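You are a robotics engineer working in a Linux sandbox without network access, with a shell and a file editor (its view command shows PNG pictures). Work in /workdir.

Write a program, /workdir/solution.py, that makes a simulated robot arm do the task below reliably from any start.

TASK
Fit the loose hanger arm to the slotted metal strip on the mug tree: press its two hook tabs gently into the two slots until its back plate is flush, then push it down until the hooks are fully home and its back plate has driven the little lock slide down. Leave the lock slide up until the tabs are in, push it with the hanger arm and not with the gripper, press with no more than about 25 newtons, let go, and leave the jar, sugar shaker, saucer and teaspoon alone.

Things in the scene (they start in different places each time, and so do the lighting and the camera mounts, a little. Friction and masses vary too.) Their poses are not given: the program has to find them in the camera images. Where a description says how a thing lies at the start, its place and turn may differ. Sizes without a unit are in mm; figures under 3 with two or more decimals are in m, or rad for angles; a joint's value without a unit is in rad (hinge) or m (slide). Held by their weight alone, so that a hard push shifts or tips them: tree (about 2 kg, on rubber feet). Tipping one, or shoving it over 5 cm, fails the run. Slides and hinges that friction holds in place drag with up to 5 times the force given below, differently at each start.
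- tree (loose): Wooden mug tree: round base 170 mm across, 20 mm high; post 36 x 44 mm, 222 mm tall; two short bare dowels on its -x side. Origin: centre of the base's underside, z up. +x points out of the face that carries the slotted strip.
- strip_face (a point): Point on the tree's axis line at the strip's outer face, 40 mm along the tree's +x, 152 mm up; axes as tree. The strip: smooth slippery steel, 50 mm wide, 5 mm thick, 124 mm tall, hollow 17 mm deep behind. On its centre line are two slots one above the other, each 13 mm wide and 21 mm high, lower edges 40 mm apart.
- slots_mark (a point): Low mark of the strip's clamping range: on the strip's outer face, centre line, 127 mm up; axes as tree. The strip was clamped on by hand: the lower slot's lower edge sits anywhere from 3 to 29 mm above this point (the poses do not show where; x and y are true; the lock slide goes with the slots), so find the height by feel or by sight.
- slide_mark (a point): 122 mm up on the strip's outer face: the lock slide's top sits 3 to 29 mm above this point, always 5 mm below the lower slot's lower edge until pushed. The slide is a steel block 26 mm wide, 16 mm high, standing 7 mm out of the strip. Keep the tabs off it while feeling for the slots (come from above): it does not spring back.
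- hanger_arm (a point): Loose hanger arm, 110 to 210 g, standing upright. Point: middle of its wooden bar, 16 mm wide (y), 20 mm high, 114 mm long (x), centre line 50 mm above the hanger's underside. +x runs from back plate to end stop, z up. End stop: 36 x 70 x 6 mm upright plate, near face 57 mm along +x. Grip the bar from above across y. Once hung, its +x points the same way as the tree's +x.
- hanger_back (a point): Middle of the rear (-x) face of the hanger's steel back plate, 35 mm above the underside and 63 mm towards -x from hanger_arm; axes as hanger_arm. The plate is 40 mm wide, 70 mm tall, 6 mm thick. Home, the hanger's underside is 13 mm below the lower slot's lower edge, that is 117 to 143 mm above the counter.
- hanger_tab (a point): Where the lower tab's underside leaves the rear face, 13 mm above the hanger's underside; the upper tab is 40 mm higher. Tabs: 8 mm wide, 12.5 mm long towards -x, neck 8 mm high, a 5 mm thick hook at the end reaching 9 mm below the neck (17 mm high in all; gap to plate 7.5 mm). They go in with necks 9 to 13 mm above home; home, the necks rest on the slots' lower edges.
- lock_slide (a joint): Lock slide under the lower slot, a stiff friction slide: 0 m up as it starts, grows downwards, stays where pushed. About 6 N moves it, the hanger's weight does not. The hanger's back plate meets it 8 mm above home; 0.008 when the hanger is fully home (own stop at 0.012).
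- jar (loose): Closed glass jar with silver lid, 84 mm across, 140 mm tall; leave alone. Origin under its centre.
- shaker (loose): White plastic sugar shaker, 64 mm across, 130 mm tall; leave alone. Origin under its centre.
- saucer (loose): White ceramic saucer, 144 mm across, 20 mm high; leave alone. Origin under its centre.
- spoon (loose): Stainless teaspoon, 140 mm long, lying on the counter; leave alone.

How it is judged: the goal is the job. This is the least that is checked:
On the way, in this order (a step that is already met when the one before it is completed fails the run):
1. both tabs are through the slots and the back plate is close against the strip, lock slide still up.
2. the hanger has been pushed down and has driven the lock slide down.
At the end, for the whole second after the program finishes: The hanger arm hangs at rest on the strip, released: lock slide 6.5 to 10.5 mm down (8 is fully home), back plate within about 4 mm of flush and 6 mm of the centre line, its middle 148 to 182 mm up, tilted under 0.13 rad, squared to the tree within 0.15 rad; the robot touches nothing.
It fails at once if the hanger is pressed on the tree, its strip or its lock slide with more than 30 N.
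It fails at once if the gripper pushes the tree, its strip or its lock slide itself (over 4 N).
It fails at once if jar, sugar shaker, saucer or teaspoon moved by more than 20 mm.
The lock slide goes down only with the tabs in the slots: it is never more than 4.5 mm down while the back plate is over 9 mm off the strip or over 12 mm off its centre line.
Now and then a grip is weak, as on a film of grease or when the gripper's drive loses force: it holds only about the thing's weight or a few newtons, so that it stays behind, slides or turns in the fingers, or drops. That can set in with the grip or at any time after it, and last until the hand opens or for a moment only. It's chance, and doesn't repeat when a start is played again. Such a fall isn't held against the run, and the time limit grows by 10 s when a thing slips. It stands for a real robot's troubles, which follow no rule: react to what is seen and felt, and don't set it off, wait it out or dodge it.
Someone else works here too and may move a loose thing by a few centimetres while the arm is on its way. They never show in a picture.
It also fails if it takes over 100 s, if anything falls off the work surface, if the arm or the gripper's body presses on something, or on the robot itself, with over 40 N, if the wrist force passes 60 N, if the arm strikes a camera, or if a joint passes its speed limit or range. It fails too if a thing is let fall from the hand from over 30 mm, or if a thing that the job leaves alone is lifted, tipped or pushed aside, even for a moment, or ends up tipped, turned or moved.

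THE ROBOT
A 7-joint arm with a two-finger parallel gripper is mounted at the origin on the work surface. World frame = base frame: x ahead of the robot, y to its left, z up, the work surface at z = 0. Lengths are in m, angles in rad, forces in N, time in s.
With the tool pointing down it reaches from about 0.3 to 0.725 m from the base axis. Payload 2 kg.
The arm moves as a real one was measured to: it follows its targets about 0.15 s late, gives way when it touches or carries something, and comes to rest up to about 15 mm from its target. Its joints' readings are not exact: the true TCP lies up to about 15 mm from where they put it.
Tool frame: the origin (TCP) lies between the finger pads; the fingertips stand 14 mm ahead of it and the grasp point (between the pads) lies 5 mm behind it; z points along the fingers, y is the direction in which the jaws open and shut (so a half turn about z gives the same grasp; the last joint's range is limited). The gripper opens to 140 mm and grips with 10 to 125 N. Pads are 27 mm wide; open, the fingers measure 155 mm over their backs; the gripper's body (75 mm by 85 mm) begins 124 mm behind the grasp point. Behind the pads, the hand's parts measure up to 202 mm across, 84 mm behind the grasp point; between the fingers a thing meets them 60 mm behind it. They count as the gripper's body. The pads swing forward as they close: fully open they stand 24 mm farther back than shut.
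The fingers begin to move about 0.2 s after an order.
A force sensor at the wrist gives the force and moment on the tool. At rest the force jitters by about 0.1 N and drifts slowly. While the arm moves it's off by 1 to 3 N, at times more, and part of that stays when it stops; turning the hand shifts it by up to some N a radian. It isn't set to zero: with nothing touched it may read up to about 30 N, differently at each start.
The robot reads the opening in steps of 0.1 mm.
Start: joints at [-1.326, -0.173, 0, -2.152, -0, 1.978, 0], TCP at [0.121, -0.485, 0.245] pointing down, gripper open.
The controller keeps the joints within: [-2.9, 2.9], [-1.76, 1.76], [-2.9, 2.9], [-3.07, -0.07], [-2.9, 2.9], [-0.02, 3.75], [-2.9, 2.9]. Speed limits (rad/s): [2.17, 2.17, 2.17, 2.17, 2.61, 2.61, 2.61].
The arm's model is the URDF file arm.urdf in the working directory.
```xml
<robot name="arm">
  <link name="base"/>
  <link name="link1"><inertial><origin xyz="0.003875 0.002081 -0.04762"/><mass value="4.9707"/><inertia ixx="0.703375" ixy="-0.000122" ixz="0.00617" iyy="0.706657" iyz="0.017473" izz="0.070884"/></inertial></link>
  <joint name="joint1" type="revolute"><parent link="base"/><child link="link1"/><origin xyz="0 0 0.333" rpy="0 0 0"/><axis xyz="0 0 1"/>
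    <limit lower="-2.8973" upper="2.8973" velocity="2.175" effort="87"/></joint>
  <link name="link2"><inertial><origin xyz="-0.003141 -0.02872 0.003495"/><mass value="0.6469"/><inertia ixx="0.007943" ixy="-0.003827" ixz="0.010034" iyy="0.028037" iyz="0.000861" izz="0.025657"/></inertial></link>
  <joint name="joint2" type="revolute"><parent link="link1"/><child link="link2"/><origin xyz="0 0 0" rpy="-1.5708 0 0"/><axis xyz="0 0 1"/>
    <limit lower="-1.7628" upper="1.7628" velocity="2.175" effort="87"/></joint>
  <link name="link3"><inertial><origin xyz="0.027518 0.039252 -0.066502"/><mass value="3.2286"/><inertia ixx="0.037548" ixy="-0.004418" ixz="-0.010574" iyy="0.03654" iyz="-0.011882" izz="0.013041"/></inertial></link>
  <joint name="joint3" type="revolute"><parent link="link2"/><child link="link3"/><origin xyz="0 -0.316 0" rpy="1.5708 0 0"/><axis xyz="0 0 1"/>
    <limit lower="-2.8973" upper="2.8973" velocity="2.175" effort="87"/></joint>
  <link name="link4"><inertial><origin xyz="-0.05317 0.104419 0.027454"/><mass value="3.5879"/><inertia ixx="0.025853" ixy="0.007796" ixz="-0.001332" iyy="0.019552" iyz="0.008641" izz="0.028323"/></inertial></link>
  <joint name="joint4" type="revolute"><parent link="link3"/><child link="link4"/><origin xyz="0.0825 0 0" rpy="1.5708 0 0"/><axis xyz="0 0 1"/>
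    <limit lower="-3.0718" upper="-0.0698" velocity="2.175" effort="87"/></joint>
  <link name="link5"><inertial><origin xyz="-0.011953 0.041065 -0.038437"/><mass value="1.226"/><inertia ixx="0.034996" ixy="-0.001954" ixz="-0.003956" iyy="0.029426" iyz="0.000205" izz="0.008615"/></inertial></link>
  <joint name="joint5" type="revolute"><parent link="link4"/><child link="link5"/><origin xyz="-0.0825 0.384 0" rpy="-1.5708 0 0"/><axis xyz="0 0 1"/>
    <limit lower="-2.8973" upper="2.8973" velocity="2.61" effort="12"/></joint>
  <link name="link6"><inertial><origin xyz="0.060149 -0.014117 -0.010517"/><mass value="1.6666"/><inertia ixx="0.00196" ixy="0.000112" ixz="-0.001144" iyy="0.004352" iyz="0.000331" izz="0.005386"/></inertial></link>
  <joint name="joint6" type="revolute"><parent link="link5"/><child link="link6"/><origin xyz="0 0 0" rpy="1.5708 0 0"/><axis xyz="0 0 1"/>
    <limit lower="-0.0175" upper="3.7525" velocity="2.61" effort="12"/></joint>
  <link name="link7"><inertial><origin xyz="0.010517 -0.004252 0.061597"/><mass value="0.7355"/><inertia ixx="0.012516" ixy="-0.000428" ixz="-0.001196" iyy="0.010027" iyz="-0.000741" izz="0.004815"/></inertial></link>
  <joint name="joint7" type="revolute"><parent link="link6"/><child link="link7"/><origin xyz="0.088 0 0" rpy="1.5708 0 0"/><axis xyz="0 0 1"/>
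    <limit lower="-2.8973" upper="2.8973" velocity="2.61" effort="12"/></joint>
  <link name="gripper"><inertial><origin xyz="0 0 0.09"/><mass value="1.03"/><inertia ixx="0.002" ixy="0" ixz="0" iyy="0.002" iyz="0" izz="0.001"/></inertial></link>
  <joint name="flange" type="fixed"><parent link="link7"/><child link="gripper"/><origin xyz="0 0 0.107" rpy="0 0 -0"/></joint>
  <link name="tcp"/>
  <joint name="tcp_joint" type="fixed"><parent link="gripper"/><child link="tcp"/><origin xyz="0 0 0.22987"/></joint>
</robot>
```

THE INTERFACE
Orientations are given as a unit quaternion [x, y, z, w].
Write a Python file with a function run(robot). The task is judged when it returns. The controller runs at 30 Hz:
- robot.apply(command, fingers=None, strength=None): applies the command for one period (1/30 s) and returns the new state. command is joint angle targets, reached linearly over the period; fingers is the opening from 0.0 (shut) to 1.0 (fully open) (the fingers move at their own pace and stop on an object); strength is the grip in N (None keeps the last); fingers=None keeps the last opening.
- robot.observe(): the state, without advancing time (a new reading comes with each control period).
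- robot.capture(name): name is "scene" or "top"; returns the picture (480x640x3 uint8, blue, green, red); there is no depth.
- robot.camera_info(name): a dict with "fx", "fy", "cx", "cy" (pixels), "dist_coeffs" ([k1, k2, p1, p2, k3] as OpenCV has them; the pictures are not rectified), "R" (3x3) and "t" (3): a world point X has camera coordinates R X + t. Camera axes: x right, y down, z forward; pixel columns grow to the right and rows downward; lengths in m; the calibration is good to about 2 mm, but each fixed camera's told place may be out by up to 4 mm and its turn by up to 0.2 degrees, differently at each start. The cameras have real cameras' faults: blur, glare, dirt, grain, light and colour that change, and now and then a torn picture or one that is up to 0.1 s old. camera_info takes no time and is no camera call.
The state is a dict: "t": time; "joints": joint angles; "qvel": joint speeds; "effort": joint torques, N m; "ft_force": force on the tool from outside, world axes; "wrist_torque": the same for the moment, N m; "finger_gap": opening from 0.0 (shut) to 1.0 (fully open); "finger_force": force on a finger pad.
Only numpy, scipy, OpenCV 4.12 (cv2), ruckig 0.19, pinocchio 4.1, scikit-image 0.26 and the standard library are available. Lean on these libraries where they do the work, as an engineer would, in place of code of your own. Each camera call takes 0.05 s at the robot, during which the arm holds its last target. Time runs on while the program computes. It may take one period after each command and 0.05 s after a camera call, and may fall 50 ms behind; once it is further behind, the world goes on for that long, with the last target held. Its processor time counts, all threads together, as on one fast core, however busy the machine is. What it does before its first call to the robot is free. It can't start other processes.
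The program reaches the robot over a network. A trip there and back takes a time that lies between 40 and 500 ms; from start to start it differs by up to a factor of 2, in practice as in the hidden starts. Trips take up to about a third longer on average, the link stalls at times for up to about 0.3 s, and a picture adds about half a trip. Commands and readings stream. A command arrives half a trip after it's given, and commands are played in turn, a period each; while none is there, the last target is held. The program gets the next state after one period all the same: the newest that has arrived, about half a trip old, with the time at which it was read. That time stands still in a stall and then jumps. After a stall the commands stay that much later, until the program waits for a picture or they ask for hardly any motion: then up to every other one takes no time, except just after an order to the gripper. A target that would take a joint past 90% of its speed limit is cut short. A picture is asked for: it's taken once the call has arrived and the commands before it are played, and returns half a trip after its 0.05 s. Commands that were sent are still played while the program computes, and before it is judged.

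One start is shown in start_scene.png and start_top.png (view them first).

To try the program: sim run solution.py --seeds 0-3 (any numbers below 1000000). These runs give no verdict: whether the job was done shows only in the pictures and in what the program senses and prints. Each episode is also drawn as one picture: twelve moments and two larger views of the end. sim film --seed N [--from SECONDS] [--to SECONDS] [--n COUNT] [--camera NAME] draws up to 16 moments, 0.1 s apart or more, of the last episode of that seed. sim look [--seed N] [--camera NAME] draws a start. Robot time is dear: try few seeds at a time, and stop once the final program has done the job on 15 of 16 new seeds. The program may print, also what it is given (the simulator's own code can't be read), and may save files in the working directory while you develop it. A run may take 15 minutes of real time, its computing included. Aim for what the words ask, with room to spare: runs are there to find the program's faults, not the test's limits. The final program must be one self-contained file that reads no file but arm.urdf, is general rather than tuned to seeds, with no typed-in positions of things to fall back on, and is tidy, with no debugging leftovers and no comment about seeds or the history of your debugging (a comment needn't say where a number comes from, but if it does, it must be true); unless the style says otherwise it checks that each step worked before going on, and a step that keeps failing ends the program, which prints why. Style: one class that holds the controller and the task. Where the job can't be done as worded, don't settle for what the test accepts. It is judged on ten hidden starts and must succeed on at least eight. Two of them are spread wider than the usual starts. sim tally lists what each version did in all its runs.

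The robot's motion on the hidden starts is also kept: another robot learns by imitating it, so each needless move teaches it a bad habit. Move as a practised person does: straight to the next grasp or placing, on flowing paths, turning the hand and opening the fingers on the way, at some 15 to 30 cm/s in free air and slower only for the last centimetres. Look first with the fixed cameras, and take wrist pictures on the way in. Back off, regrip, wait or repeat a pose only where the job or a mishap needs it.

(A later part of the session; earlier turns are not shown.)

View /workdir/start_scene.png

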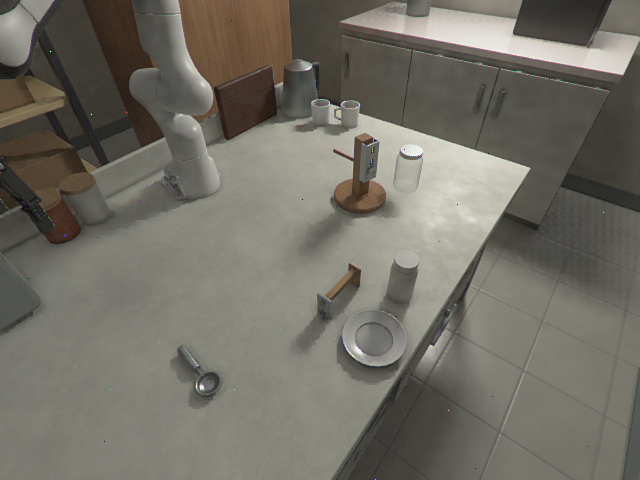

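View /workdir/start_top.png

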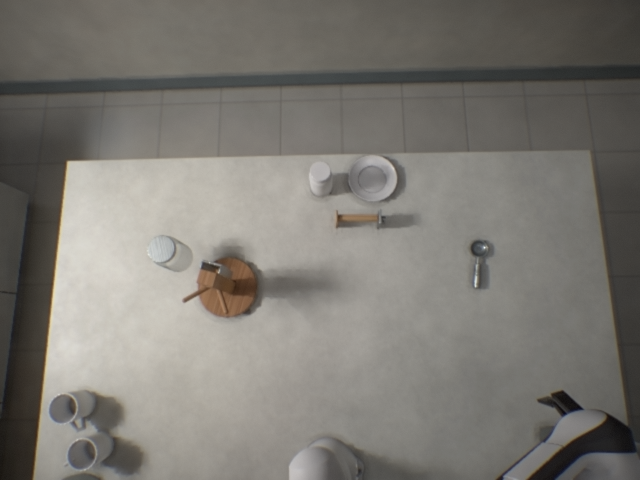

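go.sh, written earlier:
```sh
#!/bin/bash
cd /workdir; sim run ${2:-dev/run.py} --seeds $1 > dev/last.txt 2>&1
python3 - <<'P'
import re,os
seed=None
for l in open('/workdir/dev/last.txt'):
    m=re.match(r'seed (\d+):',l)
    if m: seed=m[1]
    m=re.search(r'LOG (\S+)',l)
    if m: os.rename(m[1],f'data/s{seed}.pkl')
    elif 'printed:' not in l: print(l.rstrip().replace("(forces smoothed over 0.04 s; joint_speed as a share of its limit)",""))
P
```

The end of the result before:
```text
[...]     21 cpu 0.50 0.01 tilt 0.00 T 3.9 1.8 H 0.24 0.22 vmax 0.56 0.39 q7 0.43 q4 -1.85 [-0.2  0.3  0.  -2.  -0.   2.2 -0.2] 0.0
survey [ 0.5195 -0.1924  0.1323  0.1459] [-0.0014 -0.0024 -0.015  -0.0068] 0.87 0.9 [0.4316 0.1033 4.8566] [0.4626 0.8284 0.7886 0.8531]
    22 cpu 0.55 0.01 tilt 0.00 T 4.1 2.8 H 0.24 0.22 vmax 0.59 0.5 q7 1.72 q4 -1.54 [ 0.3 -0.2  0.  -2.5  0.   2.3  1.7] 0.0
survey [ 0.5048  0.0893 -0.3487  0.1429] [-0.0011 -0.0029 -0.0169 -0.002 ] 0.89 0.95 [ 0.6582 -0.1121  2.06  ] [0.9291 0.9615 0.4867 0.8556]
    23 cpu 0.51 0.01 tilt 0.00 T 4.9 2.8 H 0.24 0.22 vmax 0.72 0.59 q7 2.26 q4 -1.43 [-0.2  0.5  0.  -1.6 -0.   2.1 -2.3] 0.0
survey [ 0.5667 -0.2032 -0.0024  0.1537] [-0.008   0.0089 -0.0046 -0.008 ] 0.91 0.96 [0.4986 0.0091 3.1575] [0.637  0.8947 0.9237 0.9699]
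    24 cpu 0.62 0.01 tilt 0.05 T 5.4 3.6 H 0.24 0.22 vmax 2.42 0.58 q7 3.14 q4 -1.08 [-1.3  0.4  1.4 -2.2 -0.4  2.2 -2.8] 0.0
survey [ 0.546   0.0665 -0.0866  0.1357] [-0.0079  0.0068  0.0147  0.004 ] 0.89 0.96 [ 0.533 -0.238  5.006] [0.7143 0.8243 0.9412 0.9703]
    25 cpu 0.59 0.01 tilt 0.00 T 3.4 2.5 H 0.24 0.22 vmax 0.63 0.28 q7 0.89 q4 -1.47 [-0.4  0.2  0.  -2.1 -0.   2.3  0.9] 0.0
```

```bash
cd /workdir; python3 - <<'EOF'
s=open('solution.py').read()
def rep(a,b,n=1):
    global s
    assert s.count(a)>=1,a
    s=s.replace(a,b)
rep('''    Returns the best one's index, its shift in pixels and its correlation. What `cover` hides doesn't count.''','''    Returns each one's best shift in pixels and its correlation there. What `cover` hides doesn't count.''')
rep('''    index, row, column = np.unravel_index(np.argmax(scores), np.shape(scores))
    return index, np.array([column, row]) - reach, float(scores[index][row, column])''','''    peaks = [cv2.minMaxLoc(score) for score in scores]
    return np.array([peak[3] for peak in peaks]) - reach, np.array([peak[1] for peak in peaks])''')
a=s.index('def match_tree('); b=s.index('def fit_tree(')
s=s[:a]+'''def match_upright(views, bodies, guess, turns, reach, covers):
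    """A thing on the counter near a guess (x, y, yaw, ...): roughly where each view has it, and the mean match."""
    guesses = np.array([np.r_[guess[:2], guess[2] + turn, guess[3:]] for turn in turns])
    matches = [match(view, "wood", [bodies(view, g) for g in guesses], reach, cover)
               for view, cover in zip(views, covers)]
    scores = np.mean([scores for _, scores in matches], 0)
    best = scores.argmax()
    found = np.tile(guesses[best], (len(views), 1))
    for place, view, (shifts, _) in zip(found, views, matches):
        place[:3] += shift_for(view, np.r_[guess[:2], 0.06], shifts[best])
    return found, scores[best]


'''+s[b:]
a=s.index('def match_standing('); b=s.index('def fit_standing(')
s=s[:a]+s[b:]
rep('''def hand_bodies(''','''def standing_bodies(view, hanger):
    return [(HANGER, standing(hanger))]


def hand_bodies(''')
rep("[MM, MM, 0.02, MM], [2, 1, 1, 0, 0]","[MM, MM, 0.02, MM], [2, 2, 1, 1, 0, 0]")
a=s.index('        top_tree, top_score = match_tree'); b=s.index('    def check_before_grasp')
s=s[:a]+'''        found, tree_score = match_upright(views, tree_bodies, guess, np.arange(24) * np.pi / 12, 6, [(), ()])
        top_tree = fit_tree(views[1], found[1], 0.01)
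        self.tree = fit_tree(views[0], np.r_[found[0][:2], top_tree[2], guess[3]], 0.015)
        self.tree[2] += 0.4 * wrap(top_tree[2] - self.tree[2])
        trees = [tree_bodies(views[0], self.tree), tree_bodies(views[1], top_tree)]
        guess = spot_bar(views, trees, BAR_HEIGHT + 0.005)
        found, score = match_upright(views, standing_bodies, guess, np.add.outer([0, np.pi], [-0.1, 0, 0.1]).ravel(),
                                     6, trees)
        self.hanger, top_hanger = (fit_standing(view, hanger, lambda body: far_to_near(view, body, cover))
                                   for view, hanger, cover in zip(views, found, trees))
        self.hanger[2] += 0.5 * wrap(top_hanger[2] - self.hanger[2])
        print('survey', self.tree, top_tree - self.tree, round(tree_score, 2), self.hanger, round(score, 2))

    def check_tree(self, view, cover):
        """Notice if the tree has been moved."""
        (tree,), score = match_upright([view], tree_bodies, self.tree, [0], 24, [cover])
        print('tree check', tree - self.tree, round(score, 2))
        if score > 0.55 and np.linalg.norm(tree[:2] - self.tree[:2]) > 0.004:
            (tree,), _ = match_upright([view], tree_bodies, tree, np.linspace(-0.4, 0.4, 7), 4, [cover])
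            self.tree = fit_tree(view, tree, 0.0005, ignored(cover))
            print('tree moved', self.tree)

'''+s[b:]
rep('_, pixels, score = match(view, "finger", [hand_bodies(view, tool, finger)], 12)','(pixels,), (score,) = match(view, "finger", [hand_bodies(view, tool, finger)], 12)')
rep('hanger, seen = match_standing(view, self.hanger, np.linspace(-0.45, 0.45, 7), 24, hand + trees)','(hanger,), seen = match_upright([view], standing_bodies, self.hanger, np.linspace(-0.45, 0.45, 7), 24, [hand + trees])')
rep('_, pixels, score = match(view, "finger", [held_bodies(np.zeros(9))], 6)','(pixels,), (score,) = match(view, "finger", [held_bodies(np.zeros(9))], 6)')
rep('''        index, pixels, seen = match(view, "wood", [[(HANGER, poses(p)[1])] for p in guesses], 10, hand[1:] + tree_bodies(view, self.tree)[1:2])
''','''        shifts, scores = match(view, "wood", [[(HANGER, poses(p)[1])] for p in guesses], 10, hand[1:])
        index = scores.argmax(); pixels, seen = shifts[index], scores[index]
''')
rep("start[2] > here[2] + MM","start[2] > here[2] + 0.04"); rep("end[2] > goal[2] + MM","end[2] > goal[2] + 0.04")
rep('''        for i, (s, x) in enumerate(zip(distances, along(path, distances))):''','''        points = along(path, distances)
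        sweep = np.cumsum(np.linalg.norm(np.diff(points[:, [0, 1, 3]], axis=0, prepend=path[0][:1, [0, 1, 3]]) * [1, 1, 0.2], axis=1)) + 1e-9
        for i, (s, x) in enumerate(zip(distances, points)):''')
rep("min(1.1 * s / length, 1)","sweep[i] / sweep[-1]")
rep("np.clip(0.3 * swing @ (wanted - self.q), -DT, DT)","np.clip(0.4 * swing @ (wanted - self.q), -1.5 * DT, 1.5 * DT)")
rep('''        tilt = pin.rpy.matrixToRpy(self.grip[:3, :3])[1]
        self.grip = pose(self.grip[:3, 3] * [1, 0, 1], 0, tilt, np.pi)
''','''        self.grip = nudged(grip, (self.grip[:3, 3] - GRIP_POINT) * [1, 0, 1])
''')
open('solution.py','w').write(s)
EOF
OMP_NUM_THREADS=1 python3 dev/fake.py | paste - - | cut -c8-250
```

```text
[0.5048 0.0737 5.8374 0.1551] [ 0.0063 -0.0024 -0.0056 -0.0025] 0.85 [ 0.5345 -0.1965  1.4602] 0.95	    0 cpu 0.99 0.02 tilt 0.00 T 4.2 2.7 H 0.24 0.22 vmax 0.75 0.58 q7 1.85 q4 -1.69 [-0.4  0.2  0.  -2.1 -0.   2.3 -1.9] 0.0
[ 0.5484 -0.1473  0.4187  0.1322] [-0.0072  0.0103 -0.0008  0.0052] 0.92 [0.5634 0.0891 0.5235] 0.94	    1 cpu 0.94 0.01 tilt 0.00 T 4.4 1.9 H 0.24 0.21 vmax 0.77 0.47 q7 0.56 q4 -1.53 [ 0.1  0.1  0.  -2.2 -0.   2.3 -0.4] -0.0
[0.5189 0.0973 5.92   0.1482] [ 0.0037  0.0003 -0.0114 -0.0024] 0.94 [ 0.6413 -0.1225  1.8528] 0.96	    2 cpu 0.92 0.02 tilt 0.00 T 4.7 2.8 H 0.24 0.22 vmax 0.83 0.59 q7 2.07 q4 -1.45 [-0.2  0.4  0.  -1.7 -0.   2.1 -2.1] -0.0
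[ 0.5266 -0.1202  0.0771  0.1429] [-0.0024 -0.0003 -0.0102 -0.0065] 0.92 [0.4314 0.13   2.4961] 0.93	    3 cpu 0.99 0.02 tilt 0.00 T 5.2 3.1 H 0.24 0.22 vmax 0.54 0.43 q7 2.24 q4 -1.51 [ 0.3 -0.1  0.  -2.5 -0.   2.3 -2.2] -0.0
[0.4578 0.2454 5.8981 0.145 ] [ 0.0008 -0.0043 -0.0157  0.0072] 0.92 [ 0.5852 -0.085   0.3804] 0.92	    4 cpu 0.70 0.02 tilt 0.00 T 4.0 2.2 H 0.24 0.22 vmax 0.55 0.44 q7 0.72 q4 -1.82 [-0.2  0.2  0.  -2.1 -0.   2.3 -0.5] 0.0
[ 0.5476 -0.2094  6.0893  0.1567] [-0.0036  0.0024 -0.0173 -0.0067] 0.9 [0.444  0.2462 3.4736] 0.88	    5 cpu 1.06 0.02 tilt 0.02 T 5.9 4.2 H 0.24 0.22 vmax 1.43 0.69 q7 3.0 q4 -1.32 [-0.8  0.3  1.3 -2.2 -0.4  2.2 -2.7] 0.0
[ 0.4876  0.1321 -0.102   0.1344] [-0.0036 -0.001  -0.0225 -0.0006] 0.89 [ 0.5312 -0.176   2.2115] 0.93	    6 cpu 0.91 0.01 tilt 0.00 T 4.7 3.0 H 0.24 0.22 vmax 0.75 0.58 q7 2.56 q4 -1.7 [-0.3  0.2  0.  -2.1 -0.   2.3 -2.6] 0.0
[ 0.436  -0.2153  6.0373  0.1435] [-0.0021 -0.0008 -0.003  -0.0008] 0.93 [0.5827 0.092  5.7096] 0.92	    7 cpu 0.79 0.01 tilt 0.00 T 4.3 2.4 H 0.24 0.22 vmax 0.48 0.31 q7 0.76 q4 -1.77 [ 0.2  0.2  0.  -2.1 -0.   2.3  0.8] -0.0
[0.4873 0.2316 0.263  0.1434] [-0.0095  0.0068 -0.0144  0.0047] 0.92 [ 0.5367 -0.284   5.1327] 0.95	    8 cpu 0.72 0.01 tilt 0.00 T 3.3 3.4 H 0.24 0.25 vmax 0.47 0.27 q7 0.69 q4 -1.41 [-0.5  0.2  0.  -2.  -0.   2.2  0.7] 0.0
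[ 0.3955 -0.2159  0.2654  0.1408] [ 0.0052  0.0001 -0.0095 -0.0017] 0.93 [0.6211 0.0291 5.7308] 0.95	    9 cpu 0.80 0.02 tilt 0.00 T 4.3 2.1 H 0.24 0.21 vmax 0.57 0.49 q7 0.64 q4 -1.89 [ 0.1  0.3  0.  -2.  -0.   2.2  0.6] -0.0
[0.4481 0.0711 5.9666 0.1561] [-0.0034 -0.0019 -0.0106  0.0023] 0.93 [ 0.5127 -0.167   0.6382] 0.94	    10 cpu 0.73 0.01 tilt 0.00 T 3.8 2.2 H 0.24 0.22 vmax 0.6 0.51 q7 0.99 q4 -1.89 [-0.4  0.   0.  -2.3 -0.   2.3 -1. ] 0.0
[0.5696 0.118  5.8658 0.1463] [-0.004   0.0033 -0.0221  0.0049] 0.88 [ 0.511  -0.2036  3.195 ] 0.95	    11 cpu 0.69 0.01 tilt 0.00 T 3.8 3.3 H 0.24 0.22 vmax 0.59 0.53 q7 2.73 q4 -1.18 [-0.4  0.2  0.  -2.1 -0.   2.3  2.7] 0.0
[ 0.5937 -0.2794  5.9866  0.1553] [-0.0059  0.0037 -0.0095 -0.0074] 0.93 [0.5795 0.2191 4.1133] 0.94	    12 cpu 0.81 0.01 tilt 0.20 T 4.7 3.5 H 0.24 0.22 vmax 0.72 0.59 q7 2.65 q4 -1.22 [ 0.4  0.5 -0.  -1.5 -0.1  1.9  2.6] 0.0
[ 0.4765 -0.2336  6.0683  0.1574] [ 0.0018  0.0014 -0.0104 -0.0053] 0.92 [ 0.5795  0.2003 -0.0904] 0.94	    13 cpu 0.82 0.02 tilt 0.00 T 4.6 2.7 H 0.24 0.22 vmax 0.46 0.35 q7 0.47 q4 -1.61 [ 0.3  0.2  0.  -2.  -0.   2.2  0.4] -0.0
[ 0.6008 -0.1971  0.3212  0.1471] [-0.0034  0.0028 -0.0023 -0.0049] 0.9 [0.6248 0.2606 1.993 ] 0.91	    14 cpu 0.71 0.01 tilt 0.10 T 5.5 2.9 H 0.24 0.22 vmax 0.51 0.44 q7 1.74 q4 -1.32 [ 0.3  0.5  0.  -1.6  0.1  2.1 -1.7] 0.01
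[0.4495 0.098  5.8817 0.1556] [-0.0038  0.0037 -0.0123  0.004 ] 0.91 [ 0.4876 -0.2436  3.9742] 0.94	    15 cpu 0.64 0.01 tilt 0.00 T 3.4 2.7 H 0.24 0.22 vmax 0.47 0.45 q7 1.89 q4 -1.97 [-0.4  0.1  0.  -2.2 -0.   2.3  1.9] 0.0
[ 0.5664 -0.1363 -0.1306  0.1513] [-0.0078 -0.0031 -0.0041 -0.0101] 0.92 [0.6769 0.212  0.5245] 0.92	    16 cpu 0.69 0.01 tilt 0.00 T 4.9 2.4 H 0.24 0.22 vmax 0.58 0.45 q7 0.23 q4 -1.21 [ 0.3  0.5  0.  -1.6 -0.   2.1 -0.2] -0.0
[ 0.6237  0.128  -0.093   0.1283] [-0.0061  0.0043 -0.0251  0.0061] 0.88 [ 0.5196 -0.1275  5.6509] 0.94	    17 cpu 0.68 0.01 tilt 0.15 T 3.6 2.5 H 0.24 0.22 vmax 0.68 0.57 q7 0.55 q4 -1.32 [-0.2 -0.1 -0.  -2.5 -0.1  2.5  0.5] -0.0
[ 0.6136 -0.2018  5.9136  0.1404] [-0.0063  0.0034  0.0143 -0.0034] 0.92 [0.5311 0.2539 5.8626] 0.93	    18 cpu 0.77 0.01 tilt 0.17 T 4.7 3.3 H 0.24 0.22 vmax 0.72 0.49 q7 1.15 q4 -1.02 [ 0.6  0.1 -0.  -2.2 -0.2  2.4  1.1] -0.0
[ 0.4826 -0.1015  5.9048  0.155 ] [ 0.0032  0.0026  0.0156 -0.0028] 0.91 [0.4496 0.1127 1.9472] 0.93	    19 cpu 0.70 0.02 tilt 0.00 T 4.9 3.1 H 0.24 0.22 vmax 0.77 0.42 q7 1.75 q4 -1.65 [ 0.2 -0.1  0.  -2.5 -0.   2.3 -1.8] -0.0
[ 0.5352 -0.1593  0.0208  0.1434] [-0.0045  0.0017 -0.0008  0.0004] 0.94 [0.5109 0.1042 1.1343] 0.93	    20 cpu 0.71 0.01 tilt 0.00 T 4.6 2.4 H 0.24 0.22 vmax 0.49 0.37 q7 0.97 q4 -1.48 [ 0.2 -0.   0.  -2.3 -0.   2.3 -1. ] -0.0
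[0.4799 0.0811 5.9103 0.1487] [ 0.0046  0.0023 -0.0071 -0.0012] 0.84 [ 0.6084 -0.1418 -0.0332] 0.92	    21 cpu 0.69 0.01 tilt 0.00 T 3.9 1.8 H 0.24 0.21 vmax 0.53 0.38 q7 0.43 q4 -1.86 [-0.2  0.3  0.  -2.  -0.   2.2 -0.2] 0.0
[ 0.5194 -0.1923  0.1313  0.1458] [-0.0015 -0.0023 -0.0122 -0.0049] 0.87 [0.4317 0.1034 4.8584] 0.82	    22 cpu 0.88 0.02 tilt 0.00 T 4.1 2.9 H 0.24 0.22 vmax 0.59 0.48 q7 1.71 q4 -1.51 [ 0.3 -0.2  0.  -2.5 -0.   2.3  1.7] 0.0
[0.5048 0.0894 5.9307 0.1428] [-0.0011 -0.003  -0.0141 -0.0019] 0.91 [ 0.6583 -0.1121  2.06  ] 0.95	    23 cpu 0.75 0.01 tilt 0.00 T 4.9 2.8 H 0.24 0.21 vmax 0.83 0.59 q7 2.26 q4 -1.43 [-0.2  0.5  0.  -1.6 -0.   2.1 -2.3] -0.0
[ 0.5668 -0.2033 -0.004   0.1538] [-0.008   0.0089 -0.0031 -0.0092] 0.94 [0.4986 0.009  3.1586] 0.95	    24 cpu 0.79 0.02 tilt 0.05 T 5.4 3.5 H 0.24 0.22 vmax 1.14 0.67 q7 3.14 q4 -1.24 [-1.3  0.5  1.4 -2.2 -0.6  2.1 -2.7] 0.0
[ 0.5461  0.0665 -0.0865  0.1356] [-0.0079  0.0067  0.0109  0.0069] 0.92 [ 0.533  -0.238   5.0062] 0.96	    25 cpu 0.70 0.01 tilt 0.00 T 3.4 2.6 H 0.24 0.25 vmax 0.48 0.29 q7 0.89 q4 -1.46 [-0.4  0.2  0.  -2.1 -0.   2.3  0.9] 0.0
```

```bash
cd /workdir; python3 - <<'EOF'
s=open('solution.py').read()
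def rep(a,b,n=1):
    global s
    assert s.count(a)>=1,a
    s=s.replace(a,b)
a=s.index('    def follow('); b=s.index('            if stop and stop():')
s=s[:a]+'''    def elbow_plan(self, points):
        """The third joint's angle along a path. The elbow swings out early and back late, to spare the last joint."""
        start, goal = self.q[2], self.posture(points[-1])[2]
        sweep = np.r_[0, np.cumsum(np.linalg.norm(np.diff(points, axis=0) * [1, 1, 0, 0.2, 0, 0], axis=1) + 1e-6)]
        share = np.clip((sweep / sweep[-1] - 0.12 * (abs(goal) < abs(start))) / 0.88, 0, 1)
        return start + (goal - start) * (1 - np.cos(np.pi * share)) / 2

    def follow(self, path, speed=0.3, end_speed=0., repose=False, stop=None, **orders):
        """Follow a path of tool coordinates. If stop() comes true, brake and return False."""
        distances = timing(path[1][-1], speed, end_speed)
        points = along(path, distances)
        elbow = self.elbow_plan(points) if repose else None
        for i, (s, x) in enumerate(zip(distances, points)):
            posture = self.q
            if repose:
                swing = self.elbow_swing(self.q)
                posture = self.q + swing * np.clip(swing[2] * (elbow[i] - self.q[2]), -2 * DT, 2 * DT)
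            self.step(tool_pose(x), posture, **orders)
'''+s[b:]
a=s.index('    def choose_grip('); b=s.index('    def close(')
s=s[:a]+'''    def choose_grip(self):
        """Grip near the back plate, leaning back as far as the reach to the tree needs, the easier way round."""
        above = nudged(standing(self.hanger), (0, 0, CRUISE_HEIGHT - BAR_HEIGHT))
        grip = min((pose(GRIP_POINT, 0, -tilt, np.pi) for tilt in np.linspace(0, 0.35, 15)),
                   key=lambda grip: max(stretch(self.hover() @ grip), stretch(above @ grip) - 0.02, 0.66))

        def awkwardness(grip):
            postures = [self.posture(tool_coordinates(T @ grip)) for T in (standing(self.hanger), self.hover())]
            return sum(abs(q[2]) + 0.1 * abs(q[6]) for q in postures) + 0.1 * abs(postures[1][6])

        return min(grip, grip @ pose(yaw=np.pi), key=awkwardness)

'''+s[b:]
rep('''self.inverse(tool_pose(x), np.array([ahead, 0.3, 0, -2, 0, 2.3, ahead - x[3]]), 12)''','''self.inverse(tool_pose(x), np.array([ahead, 0.3, 0, -2, 0, 2.3, ahead - x[3]]), 12)''')
rep('''            grasp = T @ pose((0, 0, 0), 0, -p[8]) @ np.linalg.inv(self.grip)
''','''            grasp = nudged(T, 0, expected[:3, 1] * p[8]) @ np.linalg.inv(self.grip)
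''')
rep("np.arange(24) * np.pi / 12","np.arange(-12, 12) * np.pi / 12")
open('solution.py','w').write(s)
EOF
cat > dev/plan.py <<'EOF'
import sys; sys.path.insert(0,'/workdir/dev')
from fake import *
from multiprocessing import Pool
def one(k):
    g=np.random.default_rng(k); r=Fake(0); t=r.task=S.HangerFitter(r); t.update_trim=lambda f:0
    while 1:
        t.tree=np.array([g.uniform(.36,.65),g.uniform(-.32,.32),g.uniform(-.6,.6),g.uniform(.13,.156)]); t.hanger=np.array([g.uniform(.38,.7),g.uniform(-.33,.33),0])
        t.hanger[2]=S.azimuth(t.hanger)+(g.uniform(-3.14,3.14) if k%2 else np.pi+g.uniform(-.4,.4))
        if np.hypot(*(t.tree-np.r_[t.hanger,0])[:2])>.185 and np.hypot(*t.tree[:2])<.69 and np.hypot(*t.hanger[:2])<.73: break
    G=t.choose_grip(); p1=t.route(S.nudged(S.standing(t.hanger)@G,(0,0,.065)),S.HAND_POINTS); t.follow(p1,repose=True); t.move(S.standing(t.hanger)@G,speed=.15); ta=r.t
    out=np.vstack([S.HAND_POINTS,S.carry(np.linalg.inv(G),S.HANGER_POINTS)]); n=len(r.qs); p2=t.route(t.hover()@G,out); t.follow(p2,repose=True)
    Q=np.array(r.qs); tp=S.carry(S.pose((*t.tree[:2],0),t.tree[2]),S.TREE_POINTS)
    cl=min(S.cdist(S.carry(fk(q),out if i>=n else S.HAND_POINTS),tp).min() for i,q in enumerate(Q))
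    return [k,ta,r.t-ta,(np.abs(np.diff(r.cs,axis=0))*30/M.velocityLimit).max(),(np.abs(np.diff(Q,axis=0))*30/M.velocityLimit).max(),np.abs(Q[:,6]).max(),np.abs(Q[:,2]).max(),Q[:,3].max(),-Q[:,3].min(),-cl,np.abs(S.difference(fk(Q[-1]),t.target)).max(),p2[0][:,2].max(),G[0,2],G[0,0]]
with Pool(4) as P: R=np.array(P.map(one,range(300)))
print('k ta tb vcmd vref q7 q3 q4max -q4min -clear err H tilt flip')
print(np.percentile(R,[50,90,100],axis=0).round(3))
for c in(3,4,5,6,7,9): print(R[R[:,c].argmax()].round(3))
EOF
OMP_NUM_THREADS=1 python3 dev/plan.py
```

```text
k ta tb vcmd vref q7 q3 q4max -q4min -clear err H tilt flip
[[149.5     4.4     3.167   0.677   0.514   2.489   0.042  -1.435   2.436  -0.036   0.      0.215   0.      1.   ]
 [269.1     5.533   3.833   0.997   0.639   2.791   1.1    -1.075   2.671  -0.036   0.      0.215   0.174   1.   ]
 [299.      6.367   4.5     5.054   1.197   3.894   1.769  -0.941   2.849  -0.002   0.      0.335   0.296   1.   ]]
[124.      6.167   4.1     5.054   1.154   3.653   1.73   -1.391   2.635  -0.036   0.      0.215   0.      1.   ]
[176.      5.2     3.467   2.014   1.197   3.2     1.193  -1.468   2.607  -0.036   0.      0.215   0.      1.   ]
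[164.      5.      3.267   1.302   0.761   3.894   1.552  -1.907   2.616  -0.036   0.      0.215   0.      1.   ]
[292.      3.833   3.933   1.076   0.689   3.561   1.769  -1.23    2.347  -0.036   0.      0.215   0.025   1.   ]
[206.      3.967   3.      0.755   0.572   2.545   0.019  -0.941   2.172  -0.019   0.      0.215   0.     -1.   ]
[72.     4.233  3.9    0.94   0.707  2.794  1.092 -0.979  2.395 -0.002  0.     0.275  0.247  0.969]
```

```bash
cd /workdir; python3 - <<'EOF'
s=open('solution.py').read()
def rep(a,b,n=1):
    global s
    assert s.count(a)>=1,a
    s=s.replace(a,b)
a=s.index('    def elbow_plan('); b=s.index('            if stop and stop():')
s=s[:a]+'''    def follow(self, path, speed=0.3, end_speed=0., repose=False, stop=None, **orders):
        """Follow a path of tool coordinates. If stop() comes true, brake and return False.

        With `repose`, the elbow swings on the way to the posture that suits the path's end.
        """
        distances = timing(path[1][-1], speed, end_speed)
        points = along(path, distances)
        start, goal = self.q, self.posture(points[-1]) if repose else self.q
        sweep = np.cumsum(np.linalg.norm(np.diff(points, axis=0, prepend=points[:1]) * LEVEL, axis=1) + 1e-9)
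        for i, (s, x) in enumerate(zip(distances, points)):
            posture = self.q
            if repose:
                swing = self.elbow_swing(self.q)
                behind = swing @ (start + (goal - start) * sweep[i] / sweep[-1] - self.q)
                posture = self.q + swing * np.clip(0.15 * behind, -1.3 * DT, 1.3 * DT)
            self.step(tool_pose(x), posture, **orders)
'''+s[b:]
rep("UP = np.eye(6)[2]\n","UP = np.eye(6)[2]\nLEVEL = np.array([1, 1, 0, 0.2, 0, 0])\n")
rep("STROKE = 0.140\n","STROKE = 0.140\nWRIST_RANGE = 2.78\n")
rep("self.model.upperPositionLimit[6] - 0.17","WRIST_RANGE - 0.02")
rep('''        q = self.inverse(nudged(target, self.trim[:3], self.trim[3:]), self.q if posture is None else posture)
        speed = (q - self.q) / DT
        self.sliding = np.clip(self.sliding + np.clip((q - self.q) / 0.0004, -0.7, 0.7), -1, 1)
''','''        self.q = self.inverse(nudged(target, self.trim[:3], self.trim[3:]), self.q if posture is None else posture)
        q = np.r_[self.q[:6], np.clip(self.q[6], -WRIST_RANGE - 0.03, WRIST_RANGE + 0.03)]
        speed = (q - self.sent[-1][1]) / DT
        self.sliding = np.clip(self.sliding + np.clip(speed / 0.012, -0.7, 0.7), -1, 1)
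''')
rep("self.q, self.speed, self.target = q, speed, target","self.speed, self.target = speed, target")
rep('''            return sum(abs(q[2]) + 0.1 * abs(q[6]) for q in postures) + 0.1 * abs(postures[1][6])''','''            return sum(abs(q[2]) + 0.1 * abs(q[6]) for q in postures) + 0.05 * abs(postures[1][6])''')
open('solution.py','w').write(s)
EOF
sed -i 's/np.abs(S.difference(fk(Q\[-1\]),t.target)).max()/max(abs(Q[-1,6]),abs(Q[n-1,6]))/' dev/plan.py; sed -i 's/for c in(3,4,5,6,7,9)/for c in(3,4,5,6,7,9,10)/' dev/plan.py
OMP_NUM_THREADS=1 python3 dev/plan.py
```

```text
k ta tb vcmd vref q7 q3 q4max -q4min -clear err H tilt flip
[[149.5     4.417   3.167   0.664   0.499   2.54    0.122  -1.437   2.435  -0.036   2.536   0.215   0.      1.   ]
 [269.1     5.503   3.837   1.015   0.6     2.823   0.969  -1.075   2.674  -0.036   2.755   0.215   0.174   1.   ]
 [299.      6.367   4.5     9.683   2.246   3.25    1.975  -0.941   2.849  -0.002   3.121   0.335   0.296   1.   ]]
[139.      4.633   3.567   9.683   2.246   3.25    1.52   -1.758   2.345  -0.036   2.779   0.215   0.      1.   ]
[139.      4.633   3.567   9.683   2.246   3.25    1.52   -1.758   2.345  -0.036   2.779   0.215   0.      1.   ]
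[139.      4.633   3.567   9.683   2.246   3.25    1.52   -1.758   2.345  -0.036   2.779   0.215   0.      1.   ]
[127.      5.5     3.567   3.194   1.348   2.752   1.975  -1.763   2.698  -0.036   2.583   0.215   0.      1.   ]
[206.      3.967   3.      0.753   0.572   2.543   0.093  -0.941   2.172  -0.019   2.543   0.215   0.     -1.   ]
[72.     4.033  4.067  0.812  0.638  2.761  0.682 -0.999  2.263 -0.002  2.757  0.275  0.247 -0.969]
[208.      5.333   3.933   8.441   1.745   3.121   1.51   -1.086   2.621  -0.036   3.121   0.335   0.199   0.98 ]
```

```bash
cd /workdir; python3 - <<'EOF'
s=open('solution.py').read()
def rep(a,b,n=1):
    global s
    assert s.count(a)>=1,a
    s=s.replace(a,b)
def cut(a,b,new=''):
    global s
    i=s.index(a); j=s.index(b,i); s=s[:i]+new+s[j:]
cut('    def inverse(','    def tool(','''    def inverse(self, T, q, rounds=3):
        """The joint angles near q that put the tool at T, with the elbow bent and the third joint left as it is."""
        for _ in range(rounds):
            J = self.jacobian(q, self.tcp) * [1, 1, 0, 1, 1, 1, 1]
            q = q + J.T @ np.linalg.solve(J @ J.T + 1e-4 * np.eye(6), difference(T, self.forward(q)))
            q[3] = min(q[3], -0.65)
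        return q

    def wrist_angle(self, T):
        """The angle of the last joint with the tool at T."""
        ahead = azimuth(T[:3, 3])
        return self.inverse(T, np.array([ahead, 0.3, 0, -2, 0, 2.3, ahead - tool_coordinates(T)[3]]), 10)[6]

''')
cut('    def follow(','            if stop and stop():','''    def follow(self, path, speed=0.3, end_speed=0., stop=None, **orders):
        """Follow a path of tool coordinates. If stop() comes true, brake and return False."""
        distances = timing(path[1][-1], speed, end_speed)
        for i, (s, x) in enumerate(zip(distances, along(path, distances))):
            self.step(tool_pose(x), **orders)
''')
rep("LEVEL = np.array([1, 1, 0, 0.2, 0, 0])\n","")
rep("WRIST_RANGE = 2.78","WRIST_RANGE = 2.79")
rep("-WRIST_RANGE - 0.03, WRIST_RANGE + 0.03","-WRIST_RANGE - 0.02, WRIST_RANGE + 0.02")
rep("def step(self, target, posture=None, ","def step(self, target, ")
rep("self.q if posture is None else posture)","self.q)")
rep(", repose=True","")
rep("self.q[0] + self.q[2] - self.q[6]","self.q[0] - self.q[6]")
cut('''
        def awkwardness''','    def close(','''        turned = grip @ pose(yaw=np.pi)
        if (abs(self.wrist_angle(standing(self.hanger) @ grip)) > WRIST_RANGE
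                and abs(self.wrist_angle(self.hover() @ turned)) < WRIST_RANGE - 0.08):
            return turned
        return grip

    def grasp_pose(self, grip):
        """The tool's pose, as read, for a grip. A turn beyond the wrist's range is left to the closing pads."""
        T = standing(self.hanger) @ grip
        T = nudged(T, -self.bias_at(T))
        wrist = self.wrist_angle(T)
        return nudged(T, 0, AXES[2] * (wrist - np.clip(wrist, -WRIST_RANGE, WRIST_RANGE)))

''')
rep('''        grasp = standing(self.hanger) @ grip
        self.follow(self.route(nudged(grasp, self.bias_at(grasp) * -1 + (0, 0, 0.065)), HAND_POINTS), fingers=OPENING)''','''        self.follow(self.route(nudged(self.grasp_pose(grip), (0, 0, 0.065)), HAND_POINTS), fingers=OPENING)''')
rep('''        grasp = standing(self.hanger) @ grip
        grasp = nudged(grasp, -self.bias_at(grasp))
''','''        grasp = self.grasp_pose(grip)
''')
open('solution.py','w').write(s)
EOF
sed -i 's/,repose=True//g; s/S.standing(t.hanger)@G/t.grasp_pose(G)/g' dev/plan.py
OMP_NUM_THREADS=1 python3 dev/plan.py; dev/go.sh 7-7; python3 dev/an.py 7 9
```

```text
k ta tb vcmd vref q7 q3 q4max -q4min -clear err H tilt flip
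[[149.5     4.467   3.117   0.645   0.504   2.541   0.     -1.431   2.45   -0.036   2.541   0.215   0.      1.   ]
 [269.1     5.637   3.733   0.93    0.594   2.792   0.     -1.1     2.676  -0.036   2.792   0.215   0.174   1.   ]
 [299.      6.3     4.333   1.746   0.747   2.888   0.     -0.941   2.849  -0.018   2.888   0.335   0.296   1.   ]]
[68.     5.767  3.033  1.746  0.591  2.79   0.    -1.167  2.395 -0.036  2.79   0.215  0.     1.   ]
[74.     4.633  3.233  1.03   0.747  2.792  0.    -0.957  2.403 -0.03   2.792  0.215  0.125  0.992]
[76.     3.733  4.2    0.983  0.633  2.888  0.    -1.256  2.468 -0.036  2.888  0.215  0.247  0.969]
[ 0.     4.967  3.3    0.73   0.588  2.79   0.    -1.012  2.525 -0.036  2.79   0.215  0.     1.   ]
[206.      3.967   3.      0.765   0.572   2.545   0.     -0.941   2.172  -0.019   2.545   0.215   0.     -1.   ]
[280.      5.3     2.933   0.818   0.621   2.828   0.     -0.984   2.355  -0.018   2.828   0.215   0.199   0.98 ]
[76.     3.733  4.2    0.983  0.633  2.888  0.    -1.256  2.468 -0.036  2.888  0.215  0.247  0.969]
seed 7: ran (19.76 s, 0.88 s of it while the program computed)
  peaks : {'wrist_N': 22.43, 'joint_speed': 0.35}
    survey [ 0.436  -0.2153 -0.2459  0.1435] [-0.0021 -0.0008 -0.003  -0.0008] 0.93 [0.5827 0.092  5.7096] 0.92
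    tree check [-0.0022  0.0023  0.      0.    ] 0.91
    pregrasp [-0.2276  7.491  -1.3132] 0.91 [-0.0021  0.0035  0.    ] 0.89 False
    inhand coarse [-1.582   2.3624  2.5415] 0.76 0.0 [2 2] 0.69
    tree check [-0.0022  0.0023  0.      0.    ] 0.91
    inhand [ 0.7  2.4 -1.2  8.2 -5.7  5.   2.2 -2.6  9.6] [0.4 0.4 0.7 4.1 4.7 2.8 0.6 0.7 6.6] [0.9 0.8 1.1]
    touch -3.708461475297992 [ 1.6159 -0.3179  0.5212] 2.7856878818377346
    slide True [-2.8637 -0.164  -1.6205]
    enter True [-13.1198  -0.6058  -2.4275]
    push 21.129222635531413 -2.427549382465425 [-12.4203  -0.0533 -13.3102]
seed 7 drawn, picture: /workdir/pics/film_30_7.png
1 run
lag 9 [[1.25, -0.03, 0.69, 1.22, 0.9, 0.92, 0.35], [-1.21, -3.11, -0.7, -0.34, -0.85, -0.8, -0.37]]
```

View /workdir/pics/p.png

View /workdir/pics/z.png

View /workdir/pics/film_30_7.png

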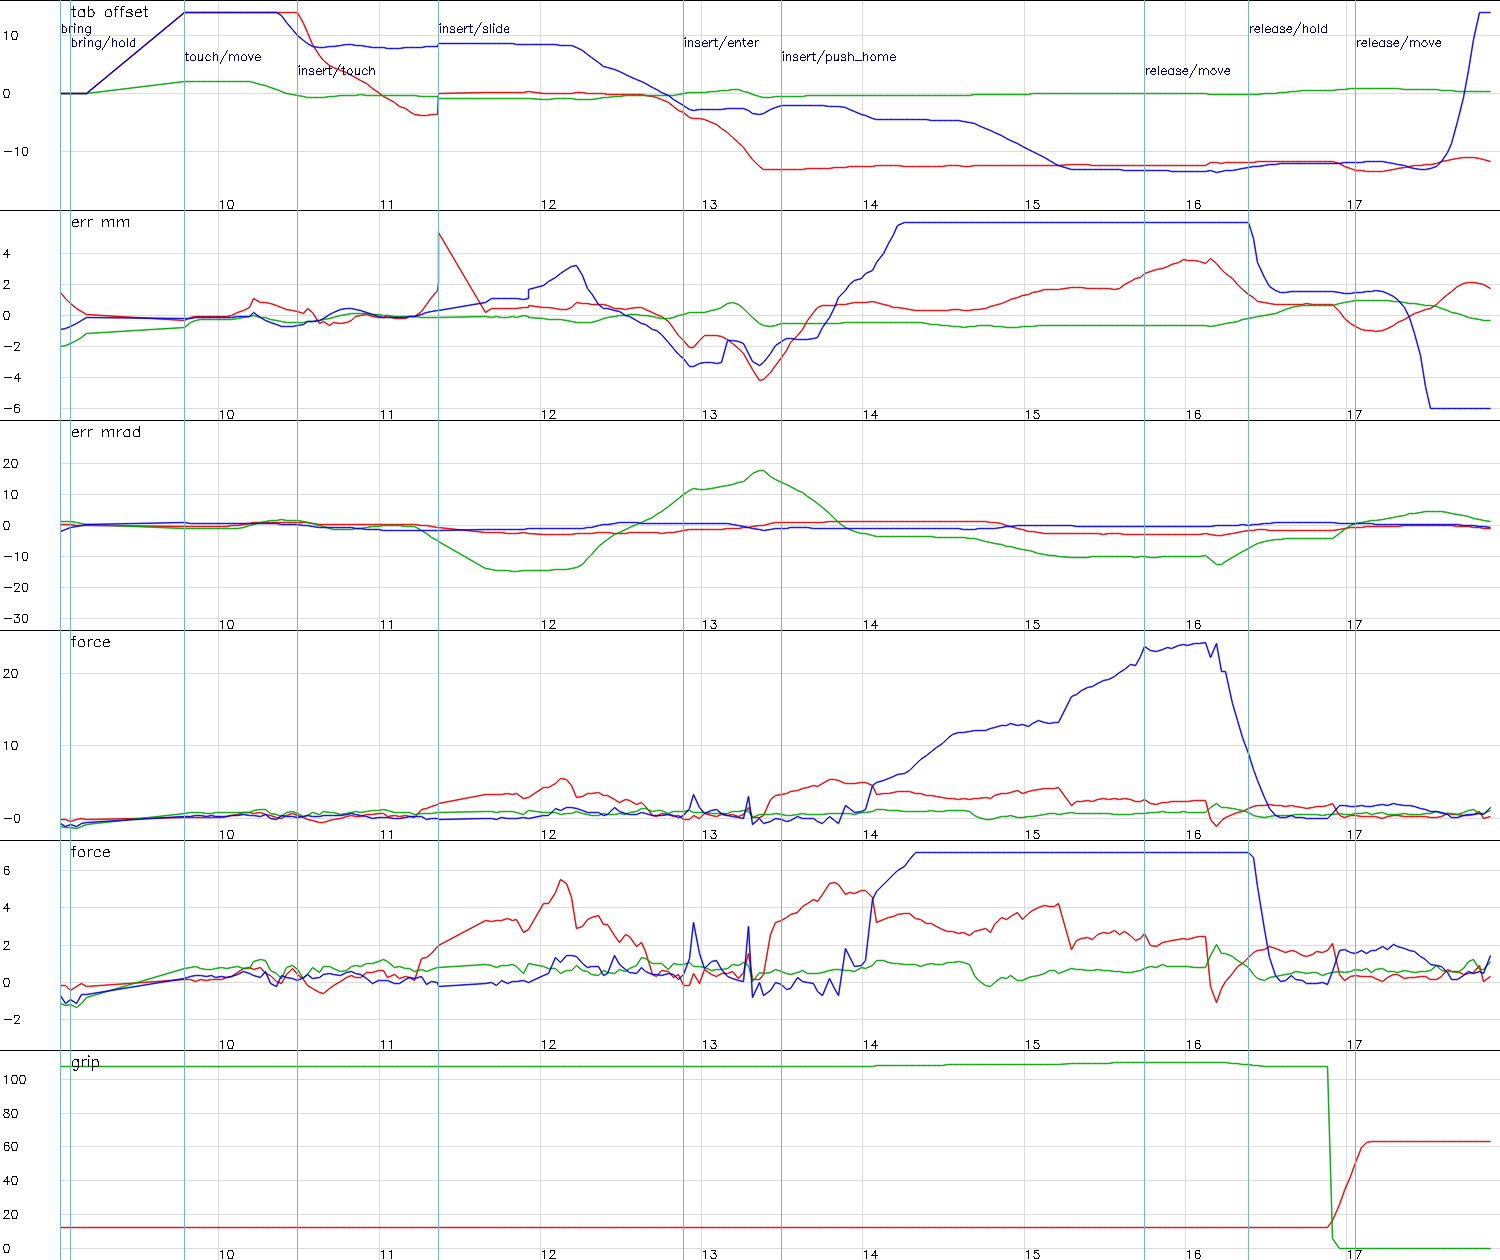

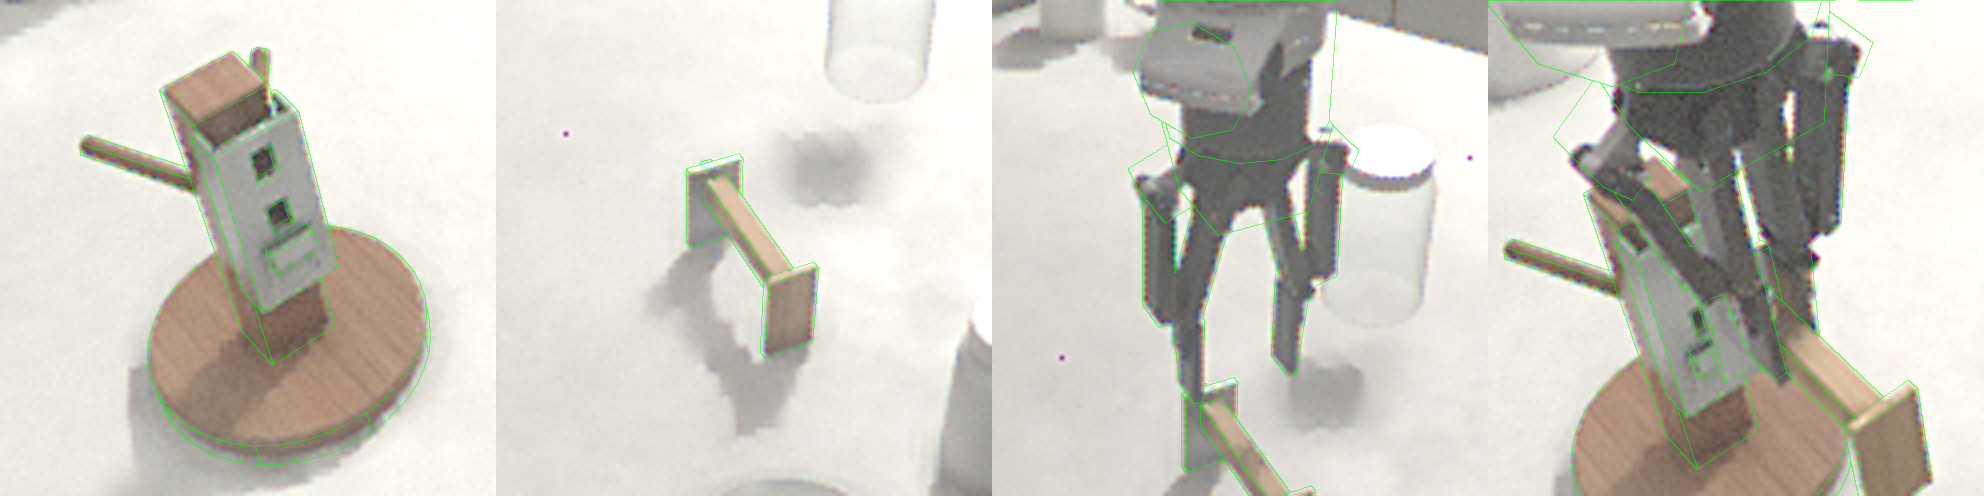

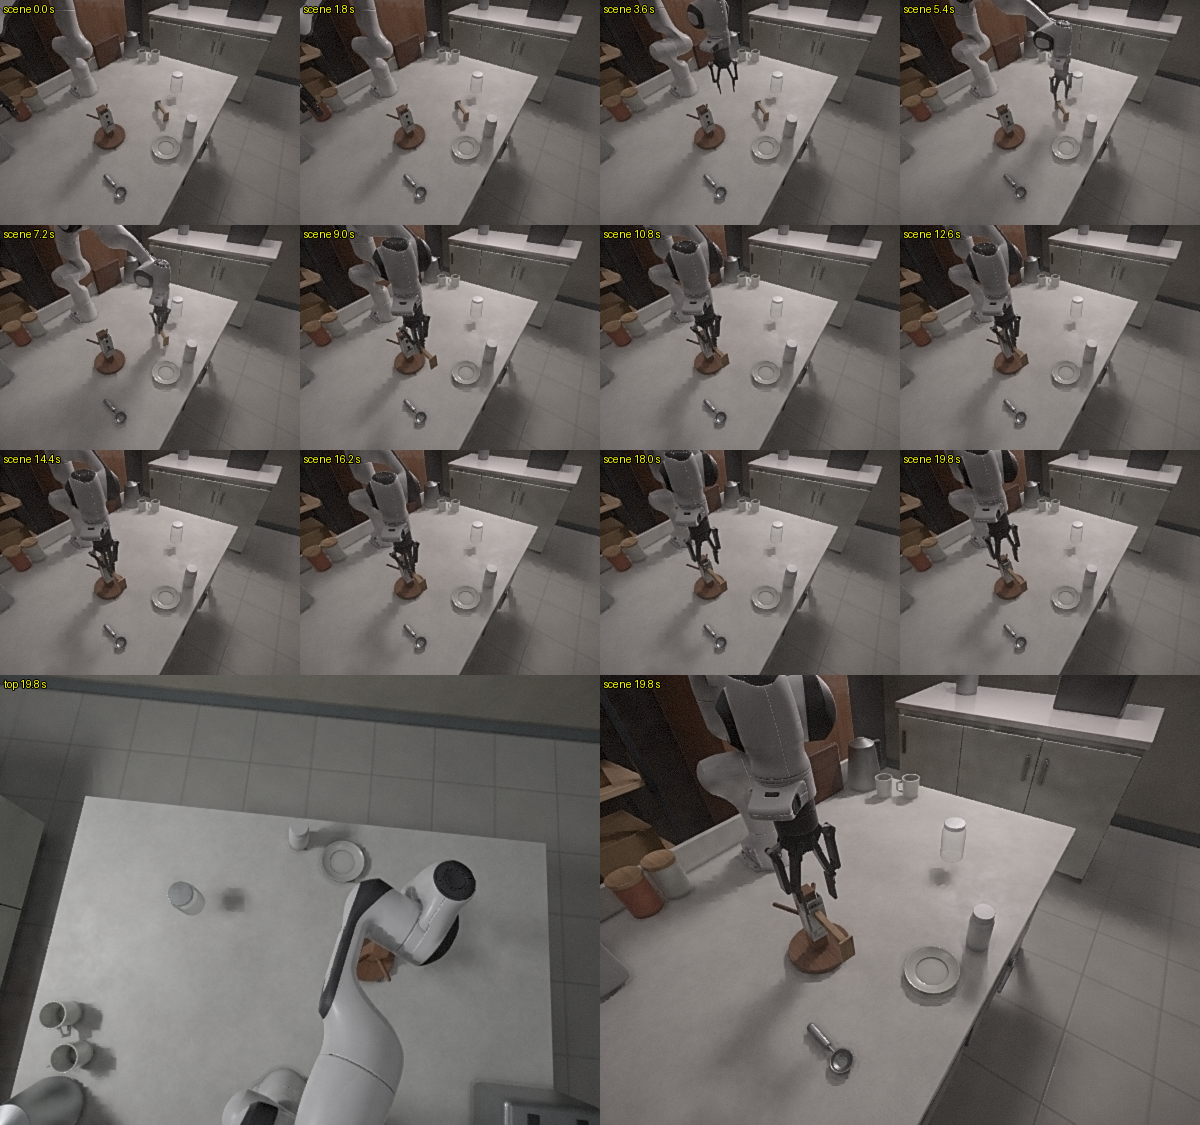

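```bash
cd /workdir; cat > dev/t6.py <<'EOF'
import sys; sys.path.insert(0,'/workdir/dev')
from an import *
d=load(7); tree=d['log'][0]['tree']
g=lambda i:d['pics'][i]['im'].astype(np.float32).mean(2)
for i,p in enumerate(d['pics']):
    if p['cam']!='scene': continue
    v=view(d,i); print(i,p['by'],S.match(v,'wood',[S.tree_bodies(v,tree)],5),[np.round(cv2.phaseCorrelate(g(0)[sl].copy(),g(i)[sl].copy(),cv2.createHanningWindow(g(0)[sl].shape[::-1],cv2.CV_32F))[0],2) for sl in(np.s_[0:200,400:640],np.s_[300:480,100:400])])
import json,inspect
src=inspect.getsource(S.fit)
def variant(a,b):
    ns=dict(vars(S)); exec(src.replace("weight / (25 * soft ** 2)","weight / (25 * soft ** 2)*(%g,%g)[c]"%(a,b)),ns); return ns['fit']
res=json.load(open('dev/res.json')); R=[]
for s in range(0,26):
    info=json.load(open('data/g%03d_info.json'%s)); row=[]
    for k,c in enumerate(('scene','top')):
        v=S.make_view(info[c],cv2.imread('data/g%03d_%s0.png'%(s,c))); t=np.array(res[str(s)][k]); h=np.array(res[str(s)][2+k])
        for w in((1,0),(0,1)):
            S.fit=variant(*w); a=S.fit_tree(v,t,.015); b=S.fit_standing(v,h,lambda x:x); row.append(np.r_[a,b])
    R.append(row)
R=np.array(R)*1e3
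for n,x in(('scene luma-chroma',R[:,0]-R[:,1]),('top luma-chroma',R[:,2]-R[:,3]),('scene luma - top luma',R[:,0]-R[:,2]),('scene luma - top chroma',R[:,0]-R[:,3]),('scene chroma - top chroma',R[:,1]-R[:,3])): print(n,np.median(x,0).round(1),(1.48*np.median(abs(x-np.median(x,0)),0)).round(1))
EOF
OMP_NUM_THREADS=1 python3 dev/t6.py
```

```text
0 survey (array([[ 0, -1]]), array([0.9146])) [array([-0., -0.]), array([0., 0.])]
2 check_before_grasp (array([[ 0, -1]]), array([0.9084])) [array([-0.01, -0.01]), array([0.03, 0.02])]
3 check_in_hand (array([[ 0, -1]]), array([0.7918])) [array([-0.02,  0.01]), array([-0.02, -0.01])]
4 run (array([[ 1, -1]]), array([0.8228])) [array([-0.04,  0.  ]), array([-0.  , -0.01])]
scene luma-chroma [-0.4 -0.2 23.9 -1.9  0.1  0.3 -3.1] [ 1.2  0.9 27.9  1.8  1.2  1.  10.5]
top luma-chroma [-0.1 -1.3 -6.9 -2.8 -0.9 -0.9  2.5] [ 0.7  1.2 19.3  5.8  1.8  1.8 14. ]
scene luma - top luma [ 3.4 -1.3 23.1  1.4  2.1  0.5 -5.5] [ 4.3  3.4 18.7  7.3  4.5  4.4 19.7]
scene luma - top chroma [ 3.5 -2.9 10.7 -0.4  1.3 -0.8 -5.1] [ 3.2  3.7 10.1  7.3  5.1  4.3 10.5]
scene chroma - top chroma [ 3.5 -2.6 -9.8  1.2  0.7 -1.1 -1.2] [ 4.2  4.8 31.6  6.3  4.5  3.3 16. ]
```

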